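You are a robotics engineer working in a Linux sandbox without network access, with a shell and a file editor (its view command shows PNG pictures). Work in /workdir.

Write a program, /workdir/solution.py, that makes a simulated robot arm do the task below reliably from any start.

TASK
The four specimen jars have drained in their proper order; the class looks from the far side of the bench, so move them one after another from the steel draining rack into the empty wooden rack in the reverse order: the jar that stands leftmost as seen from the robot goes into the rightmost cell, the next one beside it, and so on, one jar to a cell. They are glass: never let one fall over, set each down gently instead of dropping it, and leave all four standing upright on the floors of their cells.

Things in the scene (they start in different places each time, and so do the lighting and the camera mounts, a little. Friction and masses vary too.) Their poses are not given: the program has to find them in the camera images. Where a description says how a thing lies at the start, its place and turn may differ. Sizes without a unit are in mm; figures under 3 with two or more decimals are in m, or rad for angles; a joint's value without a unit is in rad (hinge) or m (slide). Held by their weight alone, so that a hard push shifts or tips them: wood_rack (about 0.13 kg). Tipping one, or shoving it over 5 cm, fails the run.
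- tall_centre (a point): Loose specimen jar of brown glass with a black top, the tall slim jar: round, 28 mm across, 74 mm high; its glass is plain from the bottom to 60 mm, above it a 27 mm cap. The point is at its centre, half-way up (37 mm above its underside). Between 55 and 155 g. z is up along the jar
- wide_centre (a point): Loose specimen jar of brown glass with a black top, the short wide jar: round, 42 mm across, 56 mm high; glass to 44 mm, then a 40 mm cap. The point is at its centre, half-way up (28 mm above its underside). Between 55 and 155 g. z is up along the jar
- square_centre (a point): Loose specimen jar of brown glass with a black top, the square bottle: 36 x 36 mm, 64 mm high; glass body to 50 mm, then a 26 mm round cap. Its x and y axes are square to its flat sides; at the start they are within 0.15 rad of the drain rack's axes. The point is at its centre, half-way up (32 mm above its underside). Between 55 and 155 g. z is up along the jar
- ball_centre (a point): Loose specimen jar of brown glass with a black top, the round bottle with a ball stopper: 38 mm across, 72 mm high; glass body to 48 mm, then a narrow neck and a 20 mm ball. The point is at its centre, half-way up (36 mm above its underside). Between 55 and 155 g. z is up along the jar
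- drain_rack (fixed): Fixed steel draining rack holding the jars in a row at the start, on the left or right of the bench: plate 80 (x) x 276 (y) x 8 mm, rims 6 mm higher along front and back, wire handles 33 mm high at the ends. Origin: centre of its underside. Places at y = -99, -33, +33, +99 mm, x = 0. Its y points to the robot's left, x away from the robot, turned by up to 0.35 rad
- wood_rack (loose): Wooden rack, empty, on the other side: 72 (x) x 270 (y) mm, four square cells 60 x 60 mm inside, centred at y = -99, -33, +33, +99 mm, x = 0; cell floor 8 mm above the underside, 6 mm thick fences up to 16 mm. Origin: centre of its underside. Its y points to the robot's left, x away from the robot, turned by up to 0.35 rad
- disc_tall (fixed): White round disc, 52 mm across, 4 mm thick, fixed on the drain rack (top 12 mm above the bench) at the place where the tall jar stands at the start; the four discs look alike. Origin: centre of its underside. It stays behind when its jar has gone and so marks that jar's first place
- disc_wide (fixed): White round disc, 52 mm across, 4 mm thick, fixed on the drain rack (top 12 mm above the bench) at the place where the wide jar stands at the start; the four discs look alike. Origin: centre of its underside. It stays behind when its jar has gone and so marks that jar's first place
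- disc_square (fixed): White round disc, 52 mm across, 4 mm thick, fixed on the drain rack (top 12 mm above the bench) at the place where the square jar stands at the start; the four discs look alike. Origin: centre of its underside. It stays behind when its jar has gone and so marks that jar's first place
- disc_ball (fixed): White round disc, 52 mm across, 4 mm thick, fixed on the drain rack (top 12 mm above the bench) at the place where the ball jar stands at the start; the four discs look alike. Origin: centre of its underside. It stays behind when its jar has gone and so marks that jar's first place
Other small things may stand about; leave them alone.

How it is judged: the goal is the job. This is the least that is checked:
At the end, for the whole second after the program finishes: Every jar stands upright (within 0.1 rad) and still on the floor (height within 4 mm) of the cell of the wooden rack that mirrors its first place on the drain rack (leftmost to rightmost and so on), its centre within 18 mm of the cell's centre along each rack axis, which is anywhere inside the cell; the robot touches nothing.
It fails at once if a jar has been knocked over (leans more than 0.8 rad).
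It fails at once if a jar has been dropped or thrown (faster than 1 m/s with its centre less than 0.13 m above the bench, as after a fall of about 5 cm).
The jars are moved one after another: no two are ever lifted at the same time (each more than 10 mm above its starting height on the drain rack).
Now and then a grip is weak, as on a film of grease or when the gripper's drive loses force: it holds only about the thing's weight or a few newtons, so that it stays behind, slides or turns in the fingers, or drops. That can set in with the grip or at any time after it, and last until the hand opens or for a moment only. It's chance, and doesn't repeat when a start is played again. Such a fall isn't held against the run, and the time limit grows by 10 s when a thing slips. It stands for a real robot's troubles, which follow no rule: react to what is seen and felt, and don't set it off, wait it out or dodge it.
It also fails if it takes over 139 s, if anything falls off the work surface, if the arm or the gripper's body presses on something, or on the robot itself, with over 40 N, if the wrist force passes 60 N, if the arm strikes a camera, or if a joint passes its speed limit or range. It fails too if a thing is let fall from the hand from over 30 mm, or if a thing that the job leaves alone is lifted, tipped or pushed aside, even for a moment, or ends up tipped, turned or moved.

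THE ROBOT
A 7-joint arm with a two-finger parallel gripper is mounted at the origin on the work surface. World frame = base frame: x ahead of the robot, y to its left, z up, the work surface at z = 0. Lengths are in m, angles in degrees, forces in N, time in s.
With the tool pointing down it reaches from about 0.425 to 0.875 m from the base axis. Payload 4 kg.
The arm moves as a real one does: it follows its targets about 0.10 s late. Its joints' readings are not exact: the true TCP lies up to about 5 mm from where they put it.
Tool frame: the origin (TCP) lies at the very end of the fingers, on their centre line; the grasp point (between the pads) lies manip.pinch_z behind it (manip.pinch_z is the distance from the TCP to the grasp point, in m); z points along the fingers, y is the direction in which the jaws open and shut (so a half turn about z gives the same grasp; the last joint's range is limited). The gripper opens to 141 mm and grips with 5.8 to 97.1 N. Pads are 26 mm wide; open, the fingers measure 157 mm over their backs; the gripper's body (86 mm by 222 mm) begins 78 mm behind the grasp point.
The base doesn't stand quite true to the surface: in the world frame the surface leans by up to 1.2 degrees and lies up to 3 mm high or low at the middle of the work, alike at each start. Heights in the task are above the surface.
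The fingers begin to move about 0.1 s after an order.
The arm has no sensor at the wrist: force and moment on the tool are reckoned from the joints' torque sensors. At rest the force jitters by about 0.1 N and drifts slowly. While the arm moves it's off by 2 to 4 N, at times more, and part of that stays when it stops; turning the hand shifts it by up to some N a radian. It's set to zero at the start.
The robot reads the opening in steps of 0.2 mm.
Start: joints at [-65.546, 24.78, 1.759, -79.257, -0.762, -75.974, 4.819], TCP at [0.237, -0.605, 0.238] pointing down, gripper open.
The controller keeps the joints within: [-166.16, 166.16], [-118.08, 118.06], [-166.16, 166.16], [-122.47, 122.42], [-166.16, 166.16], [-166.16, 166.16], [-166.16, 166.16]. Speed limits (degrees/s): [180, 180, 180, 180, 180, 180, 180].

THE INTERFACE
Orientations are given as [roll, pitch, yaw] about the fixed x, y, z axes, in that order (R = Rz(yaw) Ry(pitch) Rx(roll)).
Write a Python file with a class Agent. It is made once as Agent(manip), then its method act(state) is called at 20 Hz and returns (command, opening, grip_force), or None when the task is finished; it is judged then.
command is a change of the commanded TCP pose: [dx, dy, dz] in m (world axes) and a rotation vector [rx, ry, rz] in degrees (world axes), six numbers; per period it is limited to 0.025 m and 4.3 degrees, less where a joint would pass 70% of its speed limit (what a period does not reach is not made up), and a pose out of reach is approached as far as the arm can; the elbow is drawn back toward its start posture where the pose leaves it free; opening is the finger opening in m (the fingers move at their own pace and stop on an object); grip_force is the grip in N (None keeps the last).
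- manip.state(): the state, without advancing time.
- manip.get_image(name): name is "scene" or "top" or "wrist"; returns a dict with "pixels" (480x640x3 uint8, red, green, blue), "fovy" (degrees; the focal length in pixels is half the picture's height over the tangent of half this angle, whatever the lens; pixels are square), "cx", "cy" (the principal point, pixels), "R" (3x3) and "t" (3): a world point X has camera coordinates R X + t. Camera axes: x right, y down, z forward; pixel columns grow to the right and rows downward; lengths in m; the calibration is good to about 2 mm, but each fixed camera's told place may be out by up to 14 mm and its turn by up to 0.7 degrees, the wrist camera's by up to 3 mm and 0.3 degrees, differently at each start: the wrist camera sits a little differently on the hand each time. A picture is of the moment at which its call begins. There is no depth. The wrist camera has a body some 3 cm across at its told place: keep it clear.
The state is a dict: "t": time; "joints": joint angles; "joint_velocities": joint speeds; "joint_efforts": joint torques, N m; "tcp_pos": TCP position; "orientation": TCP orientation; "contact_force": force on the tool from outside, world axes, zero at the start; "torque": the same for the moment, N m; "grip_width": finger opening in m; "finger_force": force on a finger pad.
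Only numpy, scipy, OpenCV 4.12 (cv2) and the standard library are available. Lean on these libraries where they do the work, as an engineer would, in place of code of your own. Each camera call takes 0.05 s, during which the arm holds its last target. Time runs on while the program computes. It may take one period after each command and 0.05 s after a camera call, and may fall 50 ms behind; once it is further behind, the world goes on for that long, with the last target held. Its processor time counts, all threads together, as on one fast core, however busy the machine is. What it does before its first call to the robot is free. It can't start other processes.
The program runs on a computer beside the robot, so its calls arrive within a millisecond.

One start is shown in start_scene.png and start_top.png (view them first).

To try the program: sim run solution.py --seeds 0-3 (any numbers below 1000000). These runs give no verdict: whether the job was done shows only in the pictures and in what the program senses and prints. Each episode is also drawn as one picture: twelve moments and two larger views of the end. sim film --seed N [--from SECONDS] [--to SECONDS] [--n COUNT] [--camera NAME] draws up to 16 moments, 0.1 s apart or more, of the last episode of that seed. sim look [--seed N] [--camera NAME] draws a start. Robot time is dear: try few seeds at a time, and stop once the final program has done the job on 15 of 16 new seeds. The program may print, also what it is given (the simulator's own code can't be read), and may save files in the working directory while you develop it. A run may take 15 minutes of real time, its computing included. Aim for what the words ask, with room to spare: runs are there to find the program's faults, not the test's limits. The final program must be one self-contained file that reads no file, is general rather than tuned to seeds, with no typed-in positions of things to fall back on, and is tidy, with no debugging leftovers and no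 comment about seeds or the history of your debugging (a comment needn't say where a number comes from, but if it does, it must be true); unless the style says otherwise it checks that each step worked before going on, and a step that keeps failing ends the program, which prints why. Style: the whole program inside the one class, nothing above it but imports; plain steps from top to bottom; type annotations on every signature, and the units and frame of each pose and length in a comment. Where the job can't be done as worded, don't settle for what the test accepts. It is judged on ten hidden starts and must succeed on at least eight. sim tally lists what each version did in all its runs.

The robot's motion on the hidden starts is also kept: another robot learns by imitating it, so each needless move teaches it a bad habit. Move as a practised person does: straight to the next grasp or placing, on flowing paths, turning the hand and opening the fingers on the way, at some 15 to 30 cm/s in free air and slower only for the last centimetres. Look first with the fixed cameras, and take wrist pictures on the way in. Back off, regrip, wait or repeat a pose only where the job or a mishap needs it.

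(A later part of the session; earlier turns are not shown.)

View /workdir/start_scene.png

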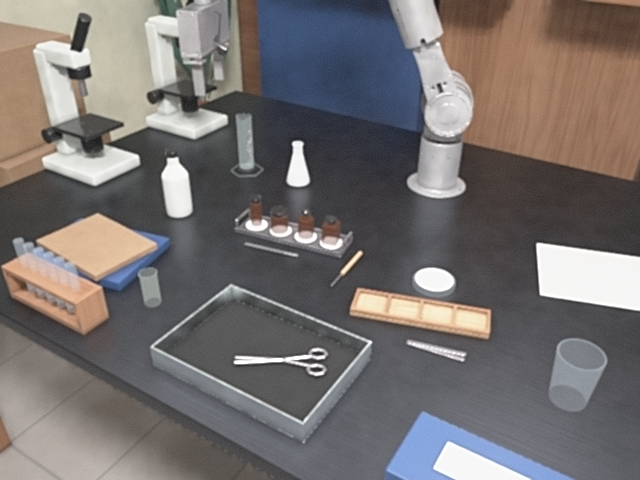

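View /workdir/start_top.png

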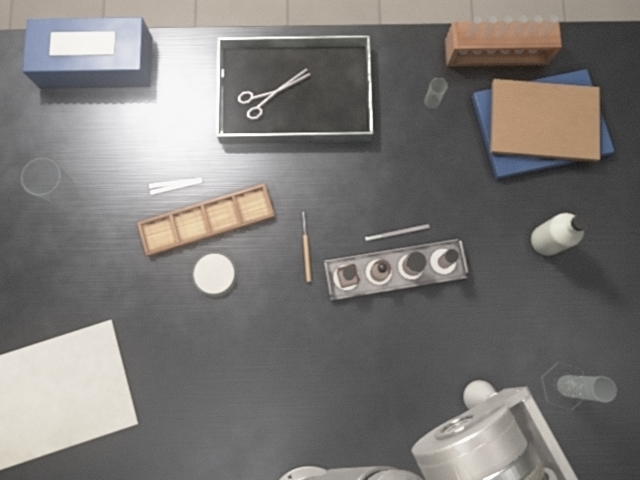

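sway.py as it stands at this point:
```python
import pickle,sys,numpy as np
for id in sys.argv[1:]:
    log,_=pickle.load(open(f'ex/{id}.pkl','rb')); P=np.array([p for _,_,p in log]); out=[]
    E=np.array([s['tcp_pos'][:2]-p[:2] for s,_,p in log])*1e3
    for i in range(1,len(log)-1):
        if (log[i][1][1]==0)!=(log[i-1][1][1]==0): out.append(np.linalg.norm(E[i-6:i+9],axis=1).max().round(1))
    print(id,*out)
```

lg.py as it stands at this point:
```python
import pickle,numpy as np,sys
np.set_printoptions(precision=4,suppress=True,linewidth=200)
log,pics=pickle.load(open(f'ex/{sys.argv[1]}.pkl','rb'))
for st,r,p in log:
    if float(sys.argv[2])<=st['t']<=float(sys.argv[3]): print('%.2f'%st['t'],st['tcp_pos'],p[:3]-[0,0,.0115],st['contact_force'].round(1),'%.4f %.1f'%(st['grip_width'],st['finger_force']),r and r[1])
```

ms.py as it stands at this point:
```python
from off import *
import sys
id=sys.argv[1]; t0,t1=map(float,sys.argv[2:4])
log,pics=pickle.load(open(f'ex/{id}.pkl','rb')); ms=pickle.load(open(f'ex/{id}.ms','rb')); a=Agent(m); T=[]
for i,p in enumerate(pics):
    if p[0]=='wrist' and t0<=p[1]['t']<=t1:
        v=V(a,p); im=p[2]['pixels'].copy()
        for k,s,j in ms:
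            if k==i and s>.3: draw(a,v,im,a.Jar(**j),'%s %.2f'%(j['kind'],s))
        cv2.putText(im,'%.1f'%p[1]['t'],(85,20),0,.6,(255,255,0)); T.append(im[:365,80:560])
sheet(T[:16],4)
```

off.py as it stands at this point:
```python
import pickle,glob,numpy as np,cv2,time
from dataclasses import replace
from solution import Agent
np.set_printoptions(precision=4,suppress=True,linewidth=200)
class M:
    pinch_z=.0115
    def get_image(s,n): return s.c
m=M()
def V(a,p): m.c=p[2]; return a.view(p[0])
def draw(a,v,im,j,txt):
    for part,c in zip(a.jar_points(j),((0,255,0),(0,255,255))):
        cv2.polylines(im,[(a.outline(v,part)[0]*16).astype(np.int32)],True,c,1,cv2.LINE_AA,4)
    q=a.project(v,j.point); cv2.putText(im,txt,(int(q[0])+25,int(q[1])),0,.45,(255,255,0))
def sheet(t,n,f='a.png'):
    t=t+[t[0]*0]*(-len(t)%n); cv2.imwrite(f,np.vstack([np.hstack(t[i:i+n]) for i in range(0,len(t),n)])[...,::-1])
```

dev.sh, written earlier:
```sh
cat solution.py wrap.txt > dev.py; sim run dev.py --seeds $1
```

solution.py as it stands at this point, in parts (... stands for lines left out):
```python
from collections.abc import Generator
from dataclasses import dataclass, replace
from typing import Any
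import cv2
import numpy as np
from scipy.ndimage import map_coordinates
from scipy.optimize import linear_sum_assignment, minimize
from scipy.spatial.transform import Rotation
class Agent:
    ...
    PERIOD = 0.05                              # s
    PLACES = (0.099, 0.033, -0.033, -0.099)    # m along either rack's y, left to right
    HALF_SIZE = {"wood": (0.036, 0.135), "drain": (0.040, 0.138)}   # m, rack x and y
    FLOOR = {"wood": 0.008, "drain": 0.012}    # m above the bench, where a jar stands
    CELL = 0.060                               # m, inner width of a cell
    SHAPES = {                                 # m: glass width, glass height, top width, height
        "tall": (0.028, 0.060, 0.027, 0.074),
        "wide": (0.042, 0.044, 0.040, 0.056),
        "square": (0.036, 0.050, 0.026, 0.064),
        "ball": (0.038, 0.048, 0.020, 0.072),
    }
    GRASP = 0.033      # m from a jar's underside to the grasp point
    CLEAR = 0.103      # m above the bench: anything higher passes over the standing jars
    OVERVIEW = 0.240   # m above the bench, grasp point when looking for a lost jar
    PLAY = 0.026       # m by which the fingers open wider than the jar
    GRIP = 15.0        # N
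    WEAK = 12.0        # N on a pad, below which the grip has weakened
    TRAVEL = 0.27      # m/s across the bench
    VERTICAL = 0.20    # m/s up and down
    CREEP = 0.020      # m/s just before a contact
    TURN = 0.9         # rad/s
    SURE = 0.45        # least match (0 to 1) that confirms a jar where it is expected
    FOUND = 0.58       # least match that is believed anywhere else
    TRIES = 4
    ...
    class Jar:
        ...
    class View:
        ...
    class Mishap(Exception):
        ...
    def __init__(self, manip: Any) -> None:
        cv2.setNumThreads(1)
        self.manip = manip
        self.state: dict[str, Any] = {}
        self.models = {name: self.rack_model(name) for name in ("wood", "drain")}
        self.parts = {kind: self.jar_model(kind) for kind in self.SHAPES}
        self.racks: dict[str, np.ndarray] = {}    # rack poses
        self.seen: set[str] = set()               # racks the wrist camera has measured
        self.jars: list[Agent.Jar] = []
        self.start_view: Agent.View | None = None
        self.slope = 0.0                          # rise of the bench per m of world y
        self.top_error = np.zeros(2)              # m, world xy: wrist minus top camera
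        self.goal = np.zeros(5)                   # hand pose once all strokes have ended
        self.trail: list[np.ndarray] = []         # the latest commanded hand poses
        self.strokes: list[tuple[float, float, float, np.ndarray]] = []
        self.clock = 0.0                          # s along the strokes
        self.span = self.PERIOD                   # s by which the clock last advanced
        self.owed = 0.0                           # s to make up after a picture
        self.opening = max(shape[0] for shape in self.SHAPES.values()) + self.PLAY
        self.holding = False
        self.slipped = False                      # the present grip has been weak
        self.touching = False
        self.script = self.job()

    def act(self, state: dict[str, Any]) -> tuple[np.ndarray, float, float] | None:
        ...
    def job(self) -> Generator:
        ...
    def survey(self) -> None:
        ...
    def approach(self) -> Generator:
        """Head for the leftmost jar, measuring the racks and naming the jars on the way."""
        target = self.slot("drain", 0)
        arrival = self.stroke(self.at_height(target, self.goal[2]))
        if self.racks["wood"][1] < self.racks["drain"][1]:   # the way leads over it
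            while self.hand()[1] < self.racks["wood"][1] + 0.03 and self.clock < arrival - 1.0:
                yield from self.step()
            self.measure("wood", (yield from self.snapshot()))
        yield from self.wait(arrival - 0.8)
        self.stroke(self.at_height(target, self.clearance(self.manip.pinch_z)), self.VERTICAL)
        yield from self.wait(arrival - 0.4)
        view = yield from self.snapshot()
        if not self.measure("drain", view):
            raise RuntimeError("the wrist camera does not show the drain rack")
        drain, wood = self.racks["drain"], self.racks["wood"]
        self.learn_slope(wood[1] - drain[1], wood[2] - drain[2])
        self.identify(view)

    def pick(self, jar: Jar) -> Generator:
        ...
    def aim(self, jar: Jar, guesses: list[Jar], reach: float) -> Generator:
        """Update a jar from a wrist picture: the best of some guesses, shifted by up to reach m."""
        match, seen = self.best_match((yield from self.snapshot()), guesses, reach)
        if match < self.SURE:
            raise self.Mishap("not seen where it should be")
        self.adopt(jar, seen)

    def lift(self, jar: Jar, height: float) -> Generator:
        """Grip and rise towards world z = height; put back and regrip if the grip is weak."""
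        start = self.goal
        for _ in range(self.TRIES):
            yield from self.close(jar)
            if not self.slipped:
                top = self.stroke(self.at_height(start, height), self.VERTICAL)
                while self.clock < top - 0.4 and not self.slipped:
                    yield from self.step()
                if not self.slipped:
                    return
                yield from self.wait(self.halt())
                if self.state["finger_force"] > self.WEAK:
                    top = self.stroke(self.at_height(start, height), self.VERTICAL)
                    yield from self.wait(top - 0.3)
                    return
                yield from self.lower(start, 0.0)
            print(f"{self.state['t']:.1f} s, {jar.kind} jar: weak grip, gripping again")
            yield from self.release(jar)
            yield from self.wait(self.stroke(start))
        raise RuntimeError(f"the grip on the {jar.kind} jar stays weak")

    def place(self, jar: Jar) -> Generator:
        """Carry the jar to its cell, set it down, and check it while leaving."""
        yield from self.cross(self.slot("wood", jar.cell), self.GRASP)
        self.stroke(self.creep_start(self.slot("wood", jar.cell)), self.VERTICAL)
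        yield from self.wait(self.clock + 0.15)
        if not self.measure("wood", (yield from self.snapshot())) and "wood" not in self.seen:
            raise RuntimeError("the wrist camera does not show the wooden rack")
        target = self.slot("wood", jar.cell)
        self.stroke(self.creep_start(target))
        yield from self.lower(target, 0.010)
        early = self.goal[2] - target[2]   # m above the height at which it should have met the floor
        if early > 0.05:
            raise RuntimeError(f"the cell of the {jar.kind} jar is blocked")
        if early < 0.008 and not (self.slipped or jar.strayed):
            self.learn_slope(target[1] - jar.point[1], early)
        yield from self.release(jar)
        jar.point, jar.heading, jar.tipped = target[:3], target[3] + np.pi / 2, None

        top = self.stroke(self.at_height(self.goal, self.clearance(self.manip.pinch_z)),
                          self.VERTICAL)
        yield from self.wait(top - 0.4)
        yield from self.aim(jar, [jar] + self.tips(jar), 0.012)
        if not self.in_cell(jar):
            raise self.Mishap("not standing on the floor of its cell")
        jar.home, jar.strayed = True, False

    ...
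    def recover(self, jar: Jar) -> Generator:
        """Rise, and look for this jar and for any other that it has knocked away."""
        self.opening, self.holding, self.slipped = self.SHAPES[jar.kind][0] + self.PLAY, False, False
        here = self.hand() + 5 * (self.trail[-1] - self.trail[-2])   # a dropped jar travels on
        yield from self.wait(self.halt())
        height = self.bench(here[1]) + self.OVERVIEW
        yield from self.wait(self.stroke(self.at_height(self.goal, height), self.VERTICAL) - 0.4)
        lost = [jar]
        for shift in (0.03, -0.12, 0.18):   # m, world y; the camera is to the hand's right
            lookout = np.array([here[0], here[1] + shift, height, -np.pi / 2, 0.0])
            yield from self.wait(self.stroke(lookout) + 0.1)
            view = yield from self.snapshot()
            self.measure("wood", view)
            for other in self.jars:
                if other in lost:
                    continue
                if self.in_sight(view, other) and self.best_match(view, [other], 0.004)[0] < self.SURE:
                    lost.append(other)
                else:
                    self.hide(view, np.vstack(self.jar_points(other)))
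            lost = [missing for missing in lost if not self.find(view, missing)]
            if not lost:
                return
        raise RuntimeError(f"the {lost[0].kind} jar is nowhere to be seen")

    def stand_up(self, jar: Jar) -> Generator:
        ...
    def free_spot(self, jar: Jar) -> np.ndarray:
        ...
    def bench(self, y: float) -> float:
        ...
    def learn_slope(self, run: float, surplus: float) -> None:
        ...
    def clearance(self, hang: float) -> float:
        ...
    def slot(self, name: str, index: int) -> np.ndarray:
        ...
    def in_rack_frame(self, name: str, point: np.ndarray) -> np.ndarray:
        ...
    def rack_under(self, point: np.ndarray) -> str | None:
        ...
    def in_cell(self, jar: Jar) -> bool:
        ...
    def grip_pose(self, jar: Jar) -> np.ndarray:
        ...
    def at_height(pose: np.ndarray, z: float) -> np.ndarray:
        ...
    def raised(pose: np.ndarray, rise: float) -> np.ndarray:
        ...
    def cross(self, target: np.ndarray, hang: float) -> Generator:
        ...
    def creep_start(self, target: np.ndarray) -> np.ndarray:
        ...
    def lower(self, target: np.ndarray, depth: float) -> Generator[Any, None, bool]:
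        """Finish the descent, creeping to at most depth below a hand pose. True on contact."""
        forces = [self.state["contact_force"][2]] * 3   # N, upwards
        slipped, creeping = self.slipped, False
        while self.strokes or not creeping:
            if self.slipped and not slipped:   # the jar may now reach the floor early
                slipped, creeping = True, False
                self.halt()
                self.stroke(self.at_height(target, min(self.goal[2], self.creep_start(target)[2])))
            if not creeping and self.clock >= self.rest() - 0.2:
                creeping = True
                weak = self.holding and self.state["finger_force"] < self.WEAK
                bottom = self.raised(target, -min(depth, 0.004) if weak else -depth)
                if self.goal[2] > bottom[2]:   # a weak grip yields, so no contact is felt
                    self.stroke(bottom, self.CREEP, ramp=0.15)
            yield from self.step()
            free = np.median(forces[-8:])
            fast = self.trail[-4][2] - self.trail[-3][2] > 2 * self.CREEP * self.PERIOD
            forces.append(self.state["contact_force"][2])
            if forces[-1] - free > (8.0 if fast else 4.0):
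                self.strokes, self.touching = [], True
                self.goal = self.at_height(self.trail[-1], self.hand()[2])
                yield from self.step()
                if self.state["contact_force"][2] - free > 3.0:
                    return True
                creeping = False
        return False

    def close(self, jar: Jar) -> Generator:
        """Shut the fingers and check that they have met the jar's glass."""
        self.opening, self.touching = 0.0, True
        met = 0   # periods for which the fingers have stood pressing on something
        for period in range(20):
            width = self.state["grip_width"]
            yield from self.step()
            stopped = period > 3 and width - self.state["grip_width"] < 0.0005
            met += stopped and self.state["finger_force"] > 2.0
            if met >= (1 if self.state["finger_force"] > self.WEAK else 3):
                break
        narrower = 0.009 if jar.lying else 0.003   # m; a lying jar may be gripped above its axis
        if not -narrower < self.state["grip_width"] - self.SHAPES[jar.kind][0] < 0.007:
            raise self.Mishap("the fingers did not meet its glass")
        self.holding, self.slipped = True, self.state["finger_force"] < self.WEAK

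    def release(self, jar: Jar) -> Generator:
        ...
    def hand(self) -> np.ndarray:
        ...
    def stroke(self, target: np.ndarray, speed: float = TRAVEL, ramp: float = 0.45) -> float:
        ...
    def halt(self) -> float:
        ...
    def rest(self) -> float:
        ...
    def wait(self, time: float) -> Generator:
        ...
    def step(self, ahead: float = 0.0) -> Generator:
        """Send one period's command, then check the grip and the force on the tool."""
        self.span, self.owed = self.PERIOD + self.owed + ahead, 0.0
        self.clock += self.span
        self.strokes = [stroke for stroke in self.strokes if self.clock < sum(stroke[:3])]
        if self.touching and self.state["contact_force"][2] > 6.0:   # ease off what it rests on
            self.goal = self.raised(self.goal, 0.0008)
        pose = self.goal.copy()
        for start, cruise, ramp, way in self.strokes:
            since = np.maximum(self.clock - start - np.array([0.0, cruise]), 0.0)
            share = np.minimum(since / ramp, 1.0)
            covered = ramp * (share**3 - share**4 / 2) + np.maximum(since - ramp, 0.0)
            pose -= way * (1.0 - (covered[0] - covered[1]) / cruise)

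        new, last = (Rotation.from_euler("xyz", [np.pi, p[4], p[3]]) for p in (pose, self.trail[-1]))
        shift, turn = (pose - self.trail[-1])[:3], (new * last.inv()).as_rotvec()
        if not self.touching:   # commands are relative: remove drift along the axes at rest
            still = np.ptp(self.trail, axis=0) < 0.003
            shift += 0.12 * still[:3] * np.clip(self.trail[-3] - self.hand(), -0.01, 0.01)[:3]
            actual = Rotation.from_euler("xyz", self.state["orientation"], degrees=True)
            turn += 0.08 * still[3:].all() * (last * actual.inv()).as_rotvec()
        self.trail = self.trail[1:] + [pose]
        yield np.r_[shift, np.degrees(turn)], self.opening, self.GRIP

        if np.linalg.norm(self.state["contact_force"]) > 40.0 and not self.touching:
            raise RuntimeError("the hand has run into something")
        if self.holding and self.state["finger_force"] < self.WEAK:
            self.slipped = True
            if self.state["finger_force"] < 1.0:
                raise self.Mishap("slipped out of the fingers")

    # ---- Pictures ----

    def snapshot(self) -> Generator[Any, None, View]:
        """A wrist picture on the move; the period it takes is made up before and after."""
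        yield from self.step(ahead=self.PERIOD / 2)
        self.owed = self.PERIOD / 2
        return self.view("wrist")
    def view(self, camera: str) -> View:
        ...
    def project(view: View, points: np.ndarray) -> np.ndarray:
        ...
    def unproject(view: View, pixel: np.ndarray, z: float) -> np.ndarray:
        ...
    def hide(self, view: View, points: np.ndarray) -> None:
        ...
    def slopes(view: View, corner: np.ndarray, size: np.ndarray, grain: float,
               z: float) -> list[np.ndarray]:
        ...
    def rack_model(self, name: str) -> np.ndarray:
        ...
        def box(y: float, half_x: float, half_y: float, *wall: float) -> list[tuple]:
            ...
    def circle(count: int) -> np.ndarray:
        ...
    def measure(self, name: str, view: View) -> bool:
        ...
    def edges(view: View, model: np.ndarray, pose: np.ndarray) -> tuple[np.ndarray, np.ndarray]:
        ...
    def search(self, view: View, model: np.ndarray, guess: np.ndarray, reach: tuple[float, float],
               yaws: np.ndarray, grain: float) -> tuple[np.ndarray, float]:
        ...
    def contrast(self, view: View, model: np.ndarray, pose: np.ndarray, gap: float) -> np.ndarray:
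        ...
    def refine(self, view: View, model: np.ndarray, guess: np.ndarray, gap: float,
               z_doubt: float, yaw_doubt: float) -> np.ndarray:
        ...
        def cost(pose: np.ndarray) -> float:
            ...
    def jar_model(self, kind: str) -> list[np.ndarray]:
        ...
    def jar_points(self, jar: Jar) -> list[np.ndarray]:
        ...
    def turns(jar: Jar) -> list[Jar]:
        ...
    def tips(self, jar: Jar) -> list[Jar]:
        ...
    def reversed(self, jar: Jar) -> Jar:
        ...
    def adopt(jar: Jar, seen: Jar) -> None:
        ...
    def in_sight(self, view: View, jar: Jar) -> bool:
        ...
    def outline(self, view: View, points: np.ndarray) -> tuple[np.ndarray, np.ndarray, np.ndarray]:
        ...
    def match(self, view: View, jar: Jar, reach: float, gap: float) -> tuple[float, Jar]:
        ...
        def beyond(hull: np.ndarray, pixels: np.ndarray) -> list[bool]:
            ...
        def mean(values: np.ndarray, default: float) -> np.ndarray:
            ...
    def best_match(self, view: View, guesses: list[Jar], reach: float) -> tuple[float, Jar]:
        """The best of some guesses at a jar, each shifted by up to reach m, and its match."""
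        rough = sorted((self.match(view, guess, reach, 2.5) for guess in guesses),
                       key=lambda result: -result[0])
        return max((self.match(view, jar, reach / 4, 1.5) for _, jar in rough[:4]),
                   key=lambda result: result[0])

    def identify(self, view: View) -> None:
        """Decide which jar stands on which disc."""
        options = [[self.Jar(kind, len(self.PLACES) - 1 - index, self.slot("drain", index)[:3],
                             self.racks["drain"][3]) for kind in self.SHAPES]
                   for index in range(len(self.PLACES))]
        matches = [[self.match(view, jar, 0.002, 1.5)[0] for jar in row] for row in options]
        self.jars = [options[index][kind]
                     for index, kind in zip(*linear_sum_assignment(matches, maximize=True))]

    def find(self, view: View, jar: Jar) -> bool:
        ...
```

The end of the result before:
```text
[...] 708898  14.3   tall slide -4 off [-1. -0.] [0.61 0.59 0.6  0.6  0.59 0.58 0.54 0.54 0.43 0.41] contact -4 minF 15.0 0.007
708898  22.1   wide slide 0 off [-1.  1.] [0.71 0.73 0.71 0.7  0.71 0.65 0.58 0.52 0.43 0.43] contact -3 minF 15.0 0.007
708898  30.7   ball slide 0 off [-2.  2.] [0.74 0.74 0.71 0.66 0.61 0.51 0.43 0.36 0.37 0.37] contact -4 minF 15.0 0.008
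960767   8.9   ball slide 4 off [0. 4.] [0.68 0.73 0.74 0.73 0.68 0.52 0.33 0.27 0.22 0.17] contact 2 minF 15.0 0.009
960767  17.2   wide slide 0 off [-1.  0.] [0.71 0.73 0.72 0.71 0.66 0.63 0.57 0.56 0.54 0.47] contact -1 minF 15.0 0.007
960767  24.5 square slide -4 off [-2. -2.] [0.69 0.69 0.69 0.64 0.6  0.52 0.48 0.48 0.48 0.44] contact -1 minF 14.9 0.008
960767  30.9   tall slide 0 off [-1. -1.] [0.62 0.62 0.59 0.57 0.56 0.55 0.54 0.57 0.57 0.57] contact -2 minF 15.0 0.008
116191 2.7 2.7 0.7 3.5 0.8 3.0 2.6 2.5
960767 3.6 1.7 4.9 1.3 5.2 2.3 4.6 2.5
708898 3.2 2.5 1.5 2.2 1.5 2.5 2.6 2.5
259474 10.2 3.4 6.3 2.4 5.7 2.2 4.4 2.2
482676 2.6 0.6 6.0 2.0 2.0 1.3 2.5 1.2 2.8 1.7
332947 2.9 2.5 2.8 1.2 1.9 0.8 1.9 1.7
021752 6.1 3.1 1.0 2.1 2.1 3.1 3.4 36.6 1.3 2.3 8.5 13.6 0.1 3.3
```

```bash
cd /workdir; python3 - <<'E'
s=open('solution.py').read()
def rep(a,b,n=1):
    global s
    assert s.count(a)>=1,a
    s=s.replace(a,b)
def between(a,b,new):
    global s
    i=s.index(a); j=s.index(b,i); s=s[:i]+new+s[j:]
between('''    def lift(self''','''    def place(self''','''    def lift(self, jar: Jar, height: float) -> Generator:
        """Grip and rise towards world z = height; put back and regrip if the grip fails."""
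        start = self.goal
        for _ in range(self.TRIES):
            yield from self.close(jar)
            if not self.slipped:
                top = self.stroke(self.at_height(start, height), self.VERTICAL)
                while self.clock < top - 0.47 and not self.slipped:
                    yield from self.step()
                if not (self.slipped or jar.lying):
                    self.check_hold((yield from self.snapshot()), jar)
                if not self.slipped:
                    return
                self.halt()
                self.stroke(self.at_height(start, min(self.goal[2], start[2] + 0.015)), 0.06)
                yield from self.lower(start, 0.0)
            print(f"{self.state['t']:.1f} s, {jar.kind} jar: weak grip, gripping again")
            yield from self.release(jar)
            yield from self.wait(self.stroke(start))
        raise RuntimeError(f"the grip on the {jar.kind} jar stays weak")

    def check_hold(self, view: View, jar: Jar) -> None:
        """Note a slip if a wrist picture shows the jar hanging lower than it was gripped."""
        hand = self.hand()
        slides = np.arange(0.0, 0.045, 0.004)   # m
        matches = np.array([self.match(view, replace(jar, point=hand[:3] - [0, 0, slide],
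                                                     heading=hand[3]), 0.005, 2.0)[0]
                            for slide in slides])
        if matches[slides > 0.01].max() > max(matches[slides < 0.01].max() + 0.03, self.SURE):
            self.slipped = True

''')
rep('''        if not self.measure("wood", (yield from self.snapshot())) and "wood" not in self.seen:
''','''        view = yield from self.snapshot()
        self.check_hold(view, jar)
        if not self.measure("wood", view) and "wood" not in self.seen:
''')
rep("WEAK = 12.0 ","WEAK = 13.3 ")
between('''        if not self.touching:   # commands''','''        self.trail = self.trail[1:]''','''        if not self.touching:
            # Commands are relative, so drift is removed along the axes that are at rest:
            # only slowly in x and y, where the arm sways easily.
            still = np.ptp(self.trail, axis=0) < 0.003
            drift = np.clip(self.trail[-3] - self.hand(), -0.01, 0.01)[:3]
            shift += [0.02, 0.02, 0.08] * drift * still[:3]
            actual = Rotation.from_euler("xyz", self.state["orientation"], degrees=True)
            turn += 0.03 * (last * actual.inv()).as_rotvec() * still[3:].all()
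''')
open('solution.py','w').write(s)
w=open('wrap.txt').read()
w=w.replace("    def close(s,j):","""    def check_hold(s,v,j):
        o=s.slipped; super().check_hold(v,j)
        if s.slipped and not o: print('  SEEN SLIP %.1f'%s.state['t'])
    def close(s,j):""").replace("if np.linalg.norm(st['contact_force'])>22: print('  FORCE',[(round(a['t'],2),a['tcp_pos'].round(4),p[:3].round(4),a['contact_force'].round(),a['joints'][2:4].round(1)) for a,_,p in s.log[-3:]+[(st,0,s.trail[-1])]])","if np.linalg.norm(st['contact_force'])>22: print('  FORCE %.2f'%st['t'],st['contact_force'].round(),st['tcp_pos'])")
open('wrap.txt','w').write(w)
E
sh dev.sh 21,23 > o1.txt;  grep -v -e Warn -e 'o=s' o1.txt | cut -c1-200; python3 sway.py 960767 259474
```

```text
seed 21: ran (34.5 s)
  peaks (forces smoothed over 0.04 s; joint_speed as a share of its limit): {'wrist_N': 10.37, 'joint_speed': 0.28}
  printed:
      r 1.9 wood True [-13.3  -8.4   8.3  19.4] 0.45
      r 3.8 drain True [-1.5 -2.6  0.5 12.4] 0.56
      m 4.3 ball 0.93 [-1.1 -1. ] turn 0.00  
      grip 5.5 ball 0.0377 [-0.6 -1.1  0.4  1.4 -5.2]
      r 8.8 wood True [-2.6  2.4  0.  -1.8] 0.38
      set 9.8 True [ 0.7 -0.2  0.2  0.6 -0.1] 
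      m 10.5 ball 0.91 [0.9 3.7] turn 0.00  
      m 13.1 wide 0.89 [-1.3  3. ] turn 0.00  
      grip 14.2 wide 0.0416 [ 0.3 -1.8 -1.5 -1.4 -1.9]
      r 17.1 wood True [ 1.  -1.5  0.1 -4.1] 0.40
      set 18.1 True [ 0.4 -0.1 -1.7 -0.2 -0.2] 
      m 18.9 wide 0.89 [-1.   0.9] turn 0.00  
      m 20.9 square 0.87 [-0.9  1.1] turn 0.05  
      grip 22.1 square 0.0359 [ 0.4 -2.  -0.8 -2.7 -1.8]
      r 24.5 wood True [ 1.  -0.4  0.5 -6.7] 0.42
      set 25.4 True [ 0.7  0.  -0.1 -0.5 -0.2] 
      m 26.2 square 0.85 [-0.4  0.8] turn 0.00  
      m 27.9 tall 0.91 [-0.3  1.8] turn 0.00  
      grip 28.9 tall 0.0276 [-0.  -1.2 -0.2 -2.3 -1. ]
      r 30.9 wood True [0.8 0.5 0.2 2.5] 0.48
      set 31.9 True [ 0.5  0.3 -0.1 -0.1 -0.2] 
      m 32.7 tall 0.79 [-1.   0.9] turn 0.00  
    All four jars stand in their cells.
    id 960767
seed 23: ran (38.8 s)
  peaks (forces smoothed over 0.04 s; joint_speed as a share of its limit): {'wrist_N': 11.39, 'joint_speed': 0.28}
  printed:
      r 2.0 wood True [ 2.5 13.4  9.2 20.6] 0.56
      r 3.9 drain True [-2.7  1.4  1.4 13. ] 0.54
      m 4.5 wide 0.89 [1.8 3.8] turn 0.00  
      grip 5.5 wide 0.0416 [-2.1  2.2  0.3  6.6 -4.1]
      set 7.8 True [ 0.4 -0.9  3.2 -0.4 -0.9] slipped
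    7.8 s, wide jar: weak grip, gripping again
      grip 8.8 wide 0.0416 [-0.7 -0.8  2.5  0.5 -1.4]
      r 12.1 wood True [-1.8  1.6  0.   2. ] 0.44
      set 12.9 True [ 0.7 -0.2  2.4  0.7 -0.3] 
      m 13.7 wide 0.88 [1.4 8.2] turn 0.00  
      m 16.2 tall 0.89 [ 0.4 -0.1] turn 0.00  
      grip 17.3 tall 0.0276 [ 0.5 -1.5 -1.8 -1.1 -1.9]
    17.9 s, tall jar: weak grip, gripping again
      grip 18.6 tall 0.0276 [-0.1  0.  -1.3  0.5 -0.1]
      r 21.4 wood True [  2.1  -1.1   0.1 -16.9] 0.49
      set 22.4 True [ 0.4  0.5 -2.  -0.3  0.9] 
      m 23.2 tall 0.88 [-0.6  0.1] turn 0.00  
      m 25.3 square 0.85 [-0.3  0.5] turn 0.00  
      grip 26.4 square 0.0359 [ 0.1 -1.2 -1.6 -1.3 -1.4]
      r 28.8 wood True [-0.1 -0.1  0.3  7. ] 0.53
      set 29.8 True [ 0.4  0.6 -1.7 -0.5  1. ] 
      m 30.6 square 0.81 [-0.4  1.4] turn 0.00  
      m 32.1 ball 0.94 [0.6 0.7] turn 0.00  
      grip 33.3 ball 0.0377 [ 0.1 -0.5 -1.3 -0.7 -0.6]
      r 35.2 wood True [0.4 0.2 0.3 0.6] 0.56
      set 36.2 True [ 0.4  0.9 -0.2 -0.5  1.3] 
      m 37.0 ball 0.88 [-0.5  0.7] turn 0.00  
    All four jars stand in their cells.
    id 259474
seed 21 drawn, picture: /workdir/pics/film_44_21.png
seed 23 drawn, picture: /workdir/pics/film_44_23.png
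2 run
960767 2.8 1.4 4.9 0.9 4.2 1.2 4.2 1.4
259474 9.2 4.8 2.5 1.7 5.8 2.0 1.9 0.9 4.9 1.3 4.0 1.4
```

```bash
cd /workdir; python3 lg.py 259474 5.2 8.9;  python3 ms.py 259474 3 14
```

View /workdir/a.png

```text
5.20 [0.6322 0.3201 0.0332] [0.634  0.3191 0.0332] [-0.8 -0.5 -0.1] 0.0681 0.0 0.0
5.25 [0.6326 0.3185 0.033 ] [0.634  0.3191 0.0332] [-0.9 -0.5 -0.5] 0.0681 0.0 0.0
5.30 [0.6331 0.3166 0.0328] [0.634  0.3191 0.0332] [-1.2 -0.3 -0.1] 0.0649 0.0 0.0
5.35 [0.6338 0.3144 0.0326] [0.634  0.3191 0.0332] [-0.9  0.1  0.1] 0.0592 0.0 0.0
5.40 [0.6345 0.3117 0.0324] [0.634  0.3191 0.0332] [-1.2 -1.3 -1.3] 0.0525 0.0 0.0
5.45 [0.6342 0.3099 0.0325] [0.634  0.3191 0.0332] [ 0.  -3.1 -1.5] 0.0457 0.0 0.0
5.50 [0.6339 0.3105 0.0324] [0.634  0.3191 0.0332] [-0.6 -1.6 -1.8] 0.0416 15.0 0.0
5.55 [0.6335 0.3125 0.0324] [0.634  0.3191 0.0333] [-1.3 -1.  -1.7] 0.0416 15.0 0.0
5.60 [0.6328 0.3153 0.0324] [0.634  0.3191 0.0341] [-0.9 -0.6 -2.2] 0.0416 15.0 0.0
5.65 [0.6319 0.3185 0.0325] [0.634  0.3191 0.036 ] [-1.9  1.7 -2. ] 0.0416 15.0 0.0
5.70 [0.6316 0.3206 0.033 ] [0.634  0.3191 0.0393] [-1.2 -0.4 -2.3] 0.0416 15.0 0.0
5.75 [0.6314 0.3221 0.0337] [0.634  0.3191 0.0443] [-1.2 -0.1 -2.1] 0.0416 15.0 0.0
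5.80 [0.6309 0.3227 0.0346] [0.634  0.3191 0.051 ] [-0.3 -0.  -2.8] 0.0416 15.0 0.0
5.85 [0.6299 0.3225 0.0371] [0.634  0.3191 0.0591] [-1.2  1.  -4.3] 0.0416 15.0 0.0
5.90 [0.6298 0.3215 0.0425] [0.634  0.3191 0.0683] [-1.9  0.2 -4.4] 0.0416 15.0 0.0
5.95 [0.6309 0.3203 0.0501] [0.634  0.3191 0.0782] [-1.8  0.3 -2.9] 0.0416 15.0 0.0
6.00 [0.6324 0.3189 0.0594] [0.634  0.3191 0.0871] [-0.7 -0.7 -2.2] 0.0418 9.2 0.0
6.05 [0.6339 0.3172 0.0695] [0.634  0.3191 0.0918] [-2.6 -2.6 -1. ] 0.0416 15.0 0.0
6.10 [0.6356 0.3152 0.0793] [0.634  0.3191 0.0922] [-2.3 -1.7 -0.8] 0.0416 15.0 0.0
6.15 [0.6374 0.313  0.0872] [0.634  0.3191 0.0912] [-0.7 -2.9  0.3] 0.0416 15.0 0.0
6.20 [0.6383 0.3119 0.0915] [0.634  0.3191 0.0897] [-0.1 -2.7 -0.3] 0.0416 15.0 0.0
6.25 [0.6377 0.3123 0.0921] [0.634  0.3191 0.0877] [ 0.2 -1.4 -1.1] 0.0416 15.0 0.0
6.30 [0.6363 0.3142 0.0915] [0.634  0.3191 0.0852] [-0.9 -1.7 -3.2] 0.0416 15.0 0.0
6.35 [0.6354 0.3175 0.0919] [0.634  0.3191 0.0825] [-0.2 -2.8 -0.1] 0.0416 15.0 0.0
6.40 [0.635  0.3208 0.0911] [0.634  0.3191 0.0795] [ 0.3 -3.5 -0.8] 0.0416 15.0 0.0
6.45 [0.6345 0.323  0.0893] [0.634  0.3191 0.0765] [-0.7 -2.5  0.6] 0.0416 15.0 0.0
6.50 [0.6335 0.3243 0.0861] [0.634  0.3191 0.0735] [ 0.4 -1.8 -0.9] 0.0416 15.0 0.0
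6.55 [0.6324 0.3248 0.0823] [0.634  0.3191 0.0705] [-2.  -0.7 -2.3] 0.0416 15.0 0.0
6.60 [0.6325 0.3235 0.0785] [0.634  0.3191 0.0675] [-1.  -2.2 -1.5] 0.0416 15.0 0.0
6.65 [0.6329 0.3216 0.0749] [0.634  0.3191 0.0645] [-1.6 -1.2 -0.9] 0.0416 15.0 0.0
6.70 [0.6336 0.3197 0.0714] [0.634  0.3191 0.0615] [-1.2 -1.5 -1.8] 0.0416 15.0 0.0
6.75 [0.6345 0.3175 0.0679] [0.634  0.3191 0.0586] [-2.3 -1.4 -2.3] 0.0416 15.0 0.0
6.80 [0.6356 0.315  0.0646] [0.634  0.3191 0.0558] [-1.4 -3.2 -2.4] 0.0416 15.0 0.0
6.85 [0.6363 0.3129 0.0615] [0.634  0.3191 0.0534] [-1.1 -2.4 -2.9] 0.0416 15.0 0.0
6.90 [0.6363 0.3127 0.0586] [0.634  0.3191 0.0514] [-0.6 -3.2 -2. ] 0.0416 15.0 0.0
6.95 [0.6356 0.3141 0.0557] [0.634  0.3191 0.05  ] [-0.1 -3.5 -2. ] 0.0416 15.0 0.0
7.00 [0.6344 0.3169 0.0532] [0.634  0.3191 0.0489] [-1.  -0.4 -2.9] 0.0416 15.0 0.0
7.05 [0.6335 0.319  0.0513] [0.634  0.3191 0.0478] [-0.  -1.3 -3.1] 0.0416 15.0 0.0
7.10 [0.6327 0.3203 0.0499] [0.634  0.3191 0.0467] [-0.9 -2.1 -1.5] 0.0416 15.0 0.0
7.15 [0.6324 0.3211 0.0488] [0.634  0.3191 0.0457] [-1.  -1.7 -0.9] 0.0416 15.0 0.0
7.20 [0.6323 0.3215 0.0478] [0.634  0.3191 0.0447] [-0.4 -1.3 -1.7] 0.0416 15.0 0.0
7.25 [0.6323 0.3214 0.0468] [0.634  0.3191 0.0437] [-0.5 -1.4 -1.3] 0.0416 15.0 0.0
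7.30 [0.6325 0.321  0.0458] [0.634  0.3191 0.0427] [ 0.2 -2.  -1.3] 0.0416 15.0 0.0
7.35 [0.6329 0.3201 0.0448] [0.634  0.3191 0.0417] [-0.4 -1.5 -1.2] 0.0416 15.0 0.0
7.40 [0.6335 0.319  0.0438] [0.634  0.3191 0.0407] [-0.6 -1.1 -0.9] 0.0416 15.0 0.0
7.45 [0.6342 0.3176 0.0428] [0.634  0.3191 0.0397] [-1.1 -1.7 -2.1] 0.0416 15.0 0.0
7.50 [0.6351 0.3159 0.0418] [0.634  0.3191 0.0387] [-0.9 -1.5 -1.5] 0.0416 15.0 0.0
7.55 [0.6356 0.3145 0.0408] [0.634  0.3191 0.0377] [-0.6 -2.9 -1.5] 0.0416 15.0 0.0
7.60 [0.6353 0.3152 0.0398] [0.634  0.3191 0.0367] [-0.8 -1.4 -1.9] 0.0416 15.0 0.0
7.65 [0.6348 0.3165 0.0387] [0.634  0.3191 0.0357] [-0.  -1.4 -1.1] 0.0416 15.0 0.0
7.70 [0.6344 0.3173 0.0377] [0.634  0.3191 0.0347] [-0.  -0.7 -0. ] 0.0416 15.0 0.0
7.75 [0.6342 0.3178 0.0367] [0.634  0.3191 0.0338] [-0.4 -0.8 -0.1] 0.0416 15.0 0.0
7.80 [0.6343 0.3181 0.0364] [0.634  0.3191 0.0364] [-1.1 -1.5  4.9] 0.0416 15.0 0.0
7.85 [0.6344 0.3182 0.0363] [0.634  0.3191 0.0372] [-1.6 -1.6  7.6] 0.0416 15.0 0.068
7.90 [0.6344 0.3182 0.0364] [0.634  0.3191 0.038 ] [-0.7 -1.1  7. ] 0.0416 15.0 0.068
7.95 [0.6344 0.3182 0.0364] [0.634  0.3191 0.0388] [-0.4 -0.9  6.2] 0.0416 15.0 0.068
8.00 [0.6339 0.3183 0.0358] [0.634  0.3191 0.0388] [-0.2 -1.2  0.1] 0.0448 0.0 0.068
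8.05 [0.6329 0.3182 0.0361] [0.634  0.3191 0.0386] [-0.5 -1.4  1.2] 0.0505 0.0 0.068
8.10 [0.6322 0.3179 0.0359] [0.634  0.3191 0.0376] [ 0.  -1.2 -0.3] 0.0570 0.0 0.068
8.15 [0.6319 0.3177 0.0359] [0.634  0.3191 0.0359] [-1.5 -1.7  0.3] 0.0635 0.0 0.068
8.20 [0.6322 0.3178 0.0362] [0.634  0.3191 0.0342] [-0.6 -1.1  0.5] 0.0664 0.0 0.068
8.25 [0.6321 0.3177 0.0361] [0.634  0.3191 0.0333] [-0.5 -1.6 -0.1] 0.0675 0.0 0.068
8.30 [0.6325 0.3178 0.0362] [0.634  0.3191 0.0332] [-1.  -1.5  0.4] 0.0679 0.0 0.068
8.35 [0.6333 0.3183 0.0357] [0.634  0.3191 0.0332] [-1.1 -1.1 -0. ] 0.0679 0.0 0.0
8.40 [0.6334 0.3184 0.0352] [0.634  0.3191 0.0332] [-0.8 -1.4 -0.7] 0.0679 0.0 0.0
8.45 [0.6334 0.3184 0.0349] [0.634  0.3191 0.0332] [-0.5 -1.1 -0.6] 0.0681 0.0 0.0
8.50 [0.6333 0.3184 0.0347] [0.634  0.3191 0.0332] [ 0.1 -0.8 -0.6] 0.0649 0.0 0.0
8.55 [0.6333 0.3183 0.0345] [0.634  0.3191 0.0332] [-0.3 -0.9 -0.4] 0.0592 0.0 0.0
8.60 [0.6335 0.3184 0.0345] [0.634  0.3191 0.0332] [-0.2 -0.9 -0.6] 0.0525 0.0 0.0
8.65 [0.6336 0.3185 0.0344] [0.634  0.3191 0.0332] [-0.3 -0.5 -0.5] 0.0457 0.0 0.0
8.70 [0.6338 0.3185 0.0344] [0.634  0.3191 0.0332] [-0.3 -0.4  0. ] 0.0416 15.0 0.0
8.75 [0.6338 0.3186 0.0344] [0.634  0.3191 0.0333] [-0.4 -0.5  0.3] 0.0416 15.0 0.0
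8.80 [0.6338 0.3186 0.0344] [0.634  0.3191 0.0341] [-0.6 -0.6  0.3] 0.0416 15.0 0.0
8.85 [0.6339 0.3186 0.0344] [0.634  0.3191 0.036 ] [-0.5 -0.5 -0.5] 0.0416 15.0 0.0
8.90 [0.6339 0.3187 0.0344] [0.634  0.3191 0.0393] [-0.1 -0.5 -1.9] 0.0416 15.0 0.0
```

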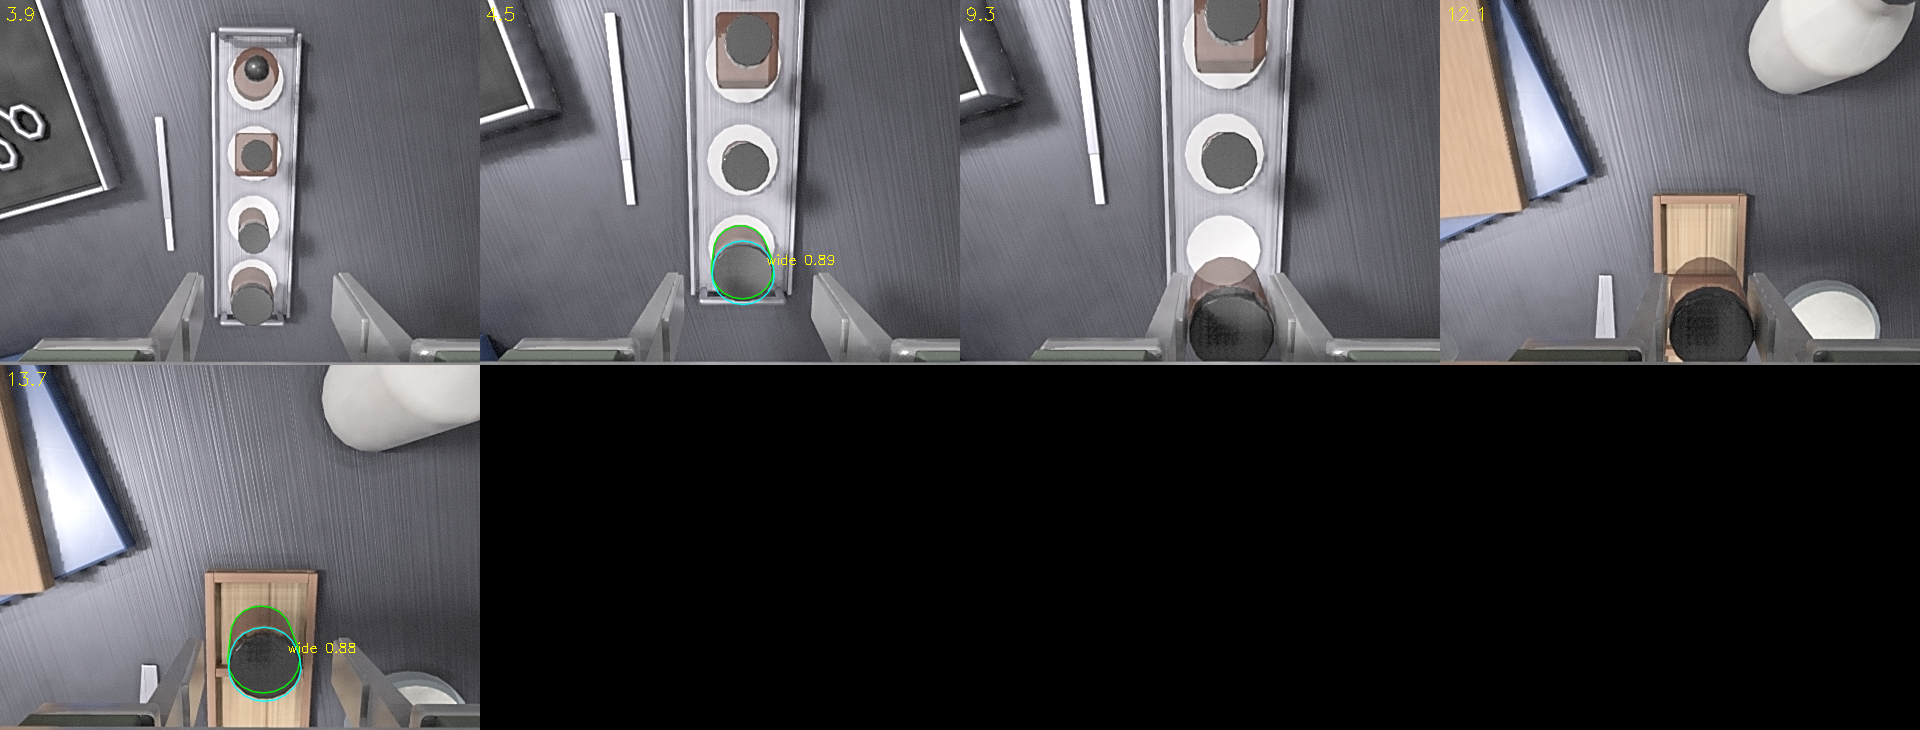

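```bash
cd /workdir; python3 - <<'E'
s=open('solution.py').read()
def rep(a,b,n=1):
    global s
    assert s.count(a)>=1,a
    s=s.replace(a,b)
def between(a,b,new):
    global s
    i=s.index(a); j=s.index(b,i); s=s[:i]+new+s[j:]
between('''    def lift(self''','''    def place(self''','''    def lift(self, jar: Jar, height: float) -> Generator:
        """Grip and rise towards world z = height; put back and regrip if the grip fails."""
        start = self.goal
        for _ in range(self.TRIES):
            yield from self.close(jar)
            if not self.weak_for:
                top = self.stroke(self.at_height(start, height), self.VERTICAL)
                while self.clock < top - 0.47 and self.weak_for < 3:
                    yield from self.step()
                if self.weak_for < 3 and jar.lying:
                    return
                if self.weak_for < 3:
                    slid, _ = self.in_hand((yield from self.snapshot()), jar)
                    if not slid:
                        return
                self.halt()
                self.stroke(self.at_height(start, min(self.goal[2], start[2] + 0.015)), 0.08)
                yield from self.lower(start, 0.0)
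            print(f"{self.state['t']:.1f} s, {jar.kind} jar: weak grip, gripping again")
            yield from self.release(jar)
            if not jar.lying:
                yield from self.aim(jar, [jar], 0.012)
                start = self.grip_pose(jar)
            yield from self.wait(self.stroke(start))
        raise RuntimeError(f"the grip on the {jar.kind} jar stays weak")

''')
rep('''        self.check_hold(view, jar)
''','''        slid, offset = self.in_hand(view, jar)
        self.slipped |= slid
''')
rep('''        target = self.slot("wood", jar.cell)
        self.stroke(self.creep_start(target))
''','''        cell = self.slot("wood", jar.cell)
        target = cell - np.r_[offset, 0.0, 0.0, 0.0]
        self.stroke(self.creep_start(target))
''')
rep("jar.point, jar.heading, jar.tipped = target[:3], target[3] + np.pi / 2, None","jar.point, jar.heading, jar.tipped = cell[:3], cell[3] + np.pi / 2, None")
rep('''    def identify(self''','''    def in_hand(self, view: View, jar: Jar) -> tuple[bool, np.ndarray]:
        """Whether the held jar has slid down, and its world xy (m) from the grasp point."""
        hand = self.hand()
        slides = np.arange(0.0, 0.045, 0.004)   # m
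        results = [self.match(view, replace(jar, point=hand[:3] - [0, 0, slide], heading=hand[3],
                                            tipped=None), 0.010, 2.5) for slide in slides]
        matches = np.array([match for match, _ in results]) - 0.04 * (slides > 0.01)
        best = matches.argmax()
        match, seen = self.match(view, results[best][1], 0.0025, 1.5)
        if match < self.SURE:
            return False, np.zeros(2)
        return bool(slides[best] > 0.01), (seen.point - hand[:3])[:2]

    def identify(self''')
rep('''        self.slipped = False                      # the present grip has been weak
''','''        self.weak_for = 0                         # periods for which the grip has now been weak
        self.slipped = False                      # the jar may have slid in the present grip
''')
rep('''        self.holding, self.slipped = True, self.state["finger_force"] < self.WEAK
''','''        self.holding, self.weak_for = True, int(self.state["finger_force"] < self.WEAK)
''')
rep('''                weak = self.holding and self.state["finger_force"] < self.WEAK
                bottom = self.raised(target, -min(depth, 0.004) if weak else -depth)
                if self.goal[2] > bottom[2]:   # a weak grip yields, so no contact is felt
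''','''                # A weak grip yields, so that no contact would be felt.
                bottom = self.raised(target, -min(depth, 0.004) if self.weak_for else -depth)
                if self.goal[2] > bottom[2]:
''')
between('''        if self.holding and self.state["finger_force"] < self.WEAK:''','''    # ---- Pictures''','''        weak = self.holding and self.state["finger_force"] < self.WEAK
        self.weak_for = self.weak_for + 1 if weak else 0
        self.slipped |= weak
        if weak and self.state["finger_force"] < 1.0:
            raise self.Mishap("slipped out of the fingers")

''')
open('solution.py','w').write(s)
w=open('wrap.txt').read()
i=w.index("    def check_hold"); j=w.index("    def close")
w=w[:i]+"""    def in_hand(s,v,j):
        r=super().in_hand(v,j); print('  hand %.1f'%s.state['t'],'SEEN SLIP'*r[0],(r[1]*1e3).round(1)); return r
"""+w[j:]
open('wrap.txt','w').write(w)
E
cat > t9.py <<'E'
from off import *
for f in sorted(glob.glob('ex/*.ms')):
    log,pics=pickle.load(open(f[:-2]+'pkl','rb')); ms=pickle.load(open(f,'rb')); a=Agent(m)
    for i,p in enumerate(pics[:-3]):
        if p[0]=='wrist' and p[1]['finger_force']>3:
            j=a.Jar(**[x for x in ms if x[0]<i][-1][2]); a.state=p[1]; v=V(a,p)
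            if j.lying: continue
            sl,off=a.in_hand(v,j); nx=[x for x in ms if x[0]==i+1]; a.racks=pics[i+1][3]
            if nx and a.rack_under(nx[0][2]['point'])=='wood':
                L=[x for x in log if p[1]['t']<x[0]['t']]; n=next(n for n,x in enumerate(L) if x[1][1]>0)
                print(f[3:9],'%5.1f %6s'%(p[1]['t'],j.kind),sl,(off*1e3).round(1),'after release',((nx[0][2]['point']-L[n][0]['tcp_pos'])[:2]*1e3).round(1))
            else: print(f[3:9],'%5.1f %6s'%(p[1]['t'],j.kind),sl,(off*1e3).round(1),'lift')
E
python3 t9.py
```

```text
021752   6.0   wide False [-2.4  0.9] after release [-1.6 -1.8]
021752  14.1   ball False [-2.4  0.9] after release [-1.4 -0.4]
021752  46.1 square False [0. 0.] after release [-7.  -3.2]
116191   5.9   ball False [-0.3 -0.7] after release [ 0.3 -1.9]
116191  11.9   wide False [-0.9 -0.3] after release [-0.3 -1.1]
116191  18.9   tall False [-0.7  0.3] after release [-0.7  0.3]
116191  26.6 square False [-0.9 -0.3] after release [-0.1 -1.1]
259474   9.3   wide False [1.2 8.6] lift
259474  12.1   wide False [0.6 9.2] after release [0.7 8.3]
259474  19.1   tall False [-0.9  2.5] lift
259474  21.4   tall False [-1.   2.9] after release [-1.  -0.4]
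259474  26.9 square False [-1.  2.] lift
259474  28.8 square False [-1.1  2.4] after release [-0.8  0.7]
259474  33.9   ball False [-1.  2.] lift
259474  35.2   ball False [-1.   0.2] after release [-0.8 -0.1]
332947   5.7   ball False [0.1 2.2] after release [0.1 0.9]
332947  11.5 square False [-0.2  1.2] after release [-0.1 -1. ]
332947  18.2   wide False [-0.1  1.7] after release [-0.  -1.6]
332947  26.1   tall False [-0.4  0.6] after release [-0.7 -2.1]
354159  23.5 square False [  1.2 -10.1] after release [ 1.3 -3.2]
354159  64.4   ball False [0. 0.] after release [0.4 4.2]
354159  72.0   tall False [1.  0.5] after release [ 1.3 -3.4]
354159  99.9   wide False [ 1.2 -4.9] after release [ 1.1 -5.3]
482676   9.1   wide False [-1.   2.4] after release [-1.2  2.2]
482676  20.4 square False [-1.4  2.6] after release [-0.9  1.2]
482676  28.4   tall False [-1.2  1.4] after release [-1.3 -0.8]
482676  35.8   ball False [-2.1 -0. ] after release [-1.2 -1.5]
570252  27.5   tall False [-0.4  0.6] after release [-0.9 -0.5]
570252  35.6   wide False [-1.   0.3] after release [-1.3 -0.7]
570252  64.4 square False [-0.5  2.3] after release [-0.1  0.5]
570252  71.3   ball False [-0.7 -0.9] after release [-0.8 -1.1]
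708898   6.6 square False [-1.6  2.4] after release [-0.1 -1.3]
708898  14.3   tall False [-2.3  2.7] after release [-0. -2.]
708898  22.1   wide False [-2.2  2.2] after release [-1.  -0.4]
708898  30.7   ball False [-2.4  3.2] after release [-0.7  0.3]
960767   6.0   ball False [0.3 4.9] lift
960767   8.8   ball False [0.7 7. ] after release [0.2 3.9]
960767  14.8   wide False [-0.4  2.3] lift
960767  17.1   wide False [-0.6  1.8] after release [-1.4  1. ]
960767  22.6 square False [-0.9  0.8] lift
960767  24.5 square False [-0.8  0.8] after release [-1.1  0.8]
960767  29.5   tall False [-1.5  2.1] lift
960767  30.9   tall False [-0.   3.9] after release [-1.5  0.7]
```

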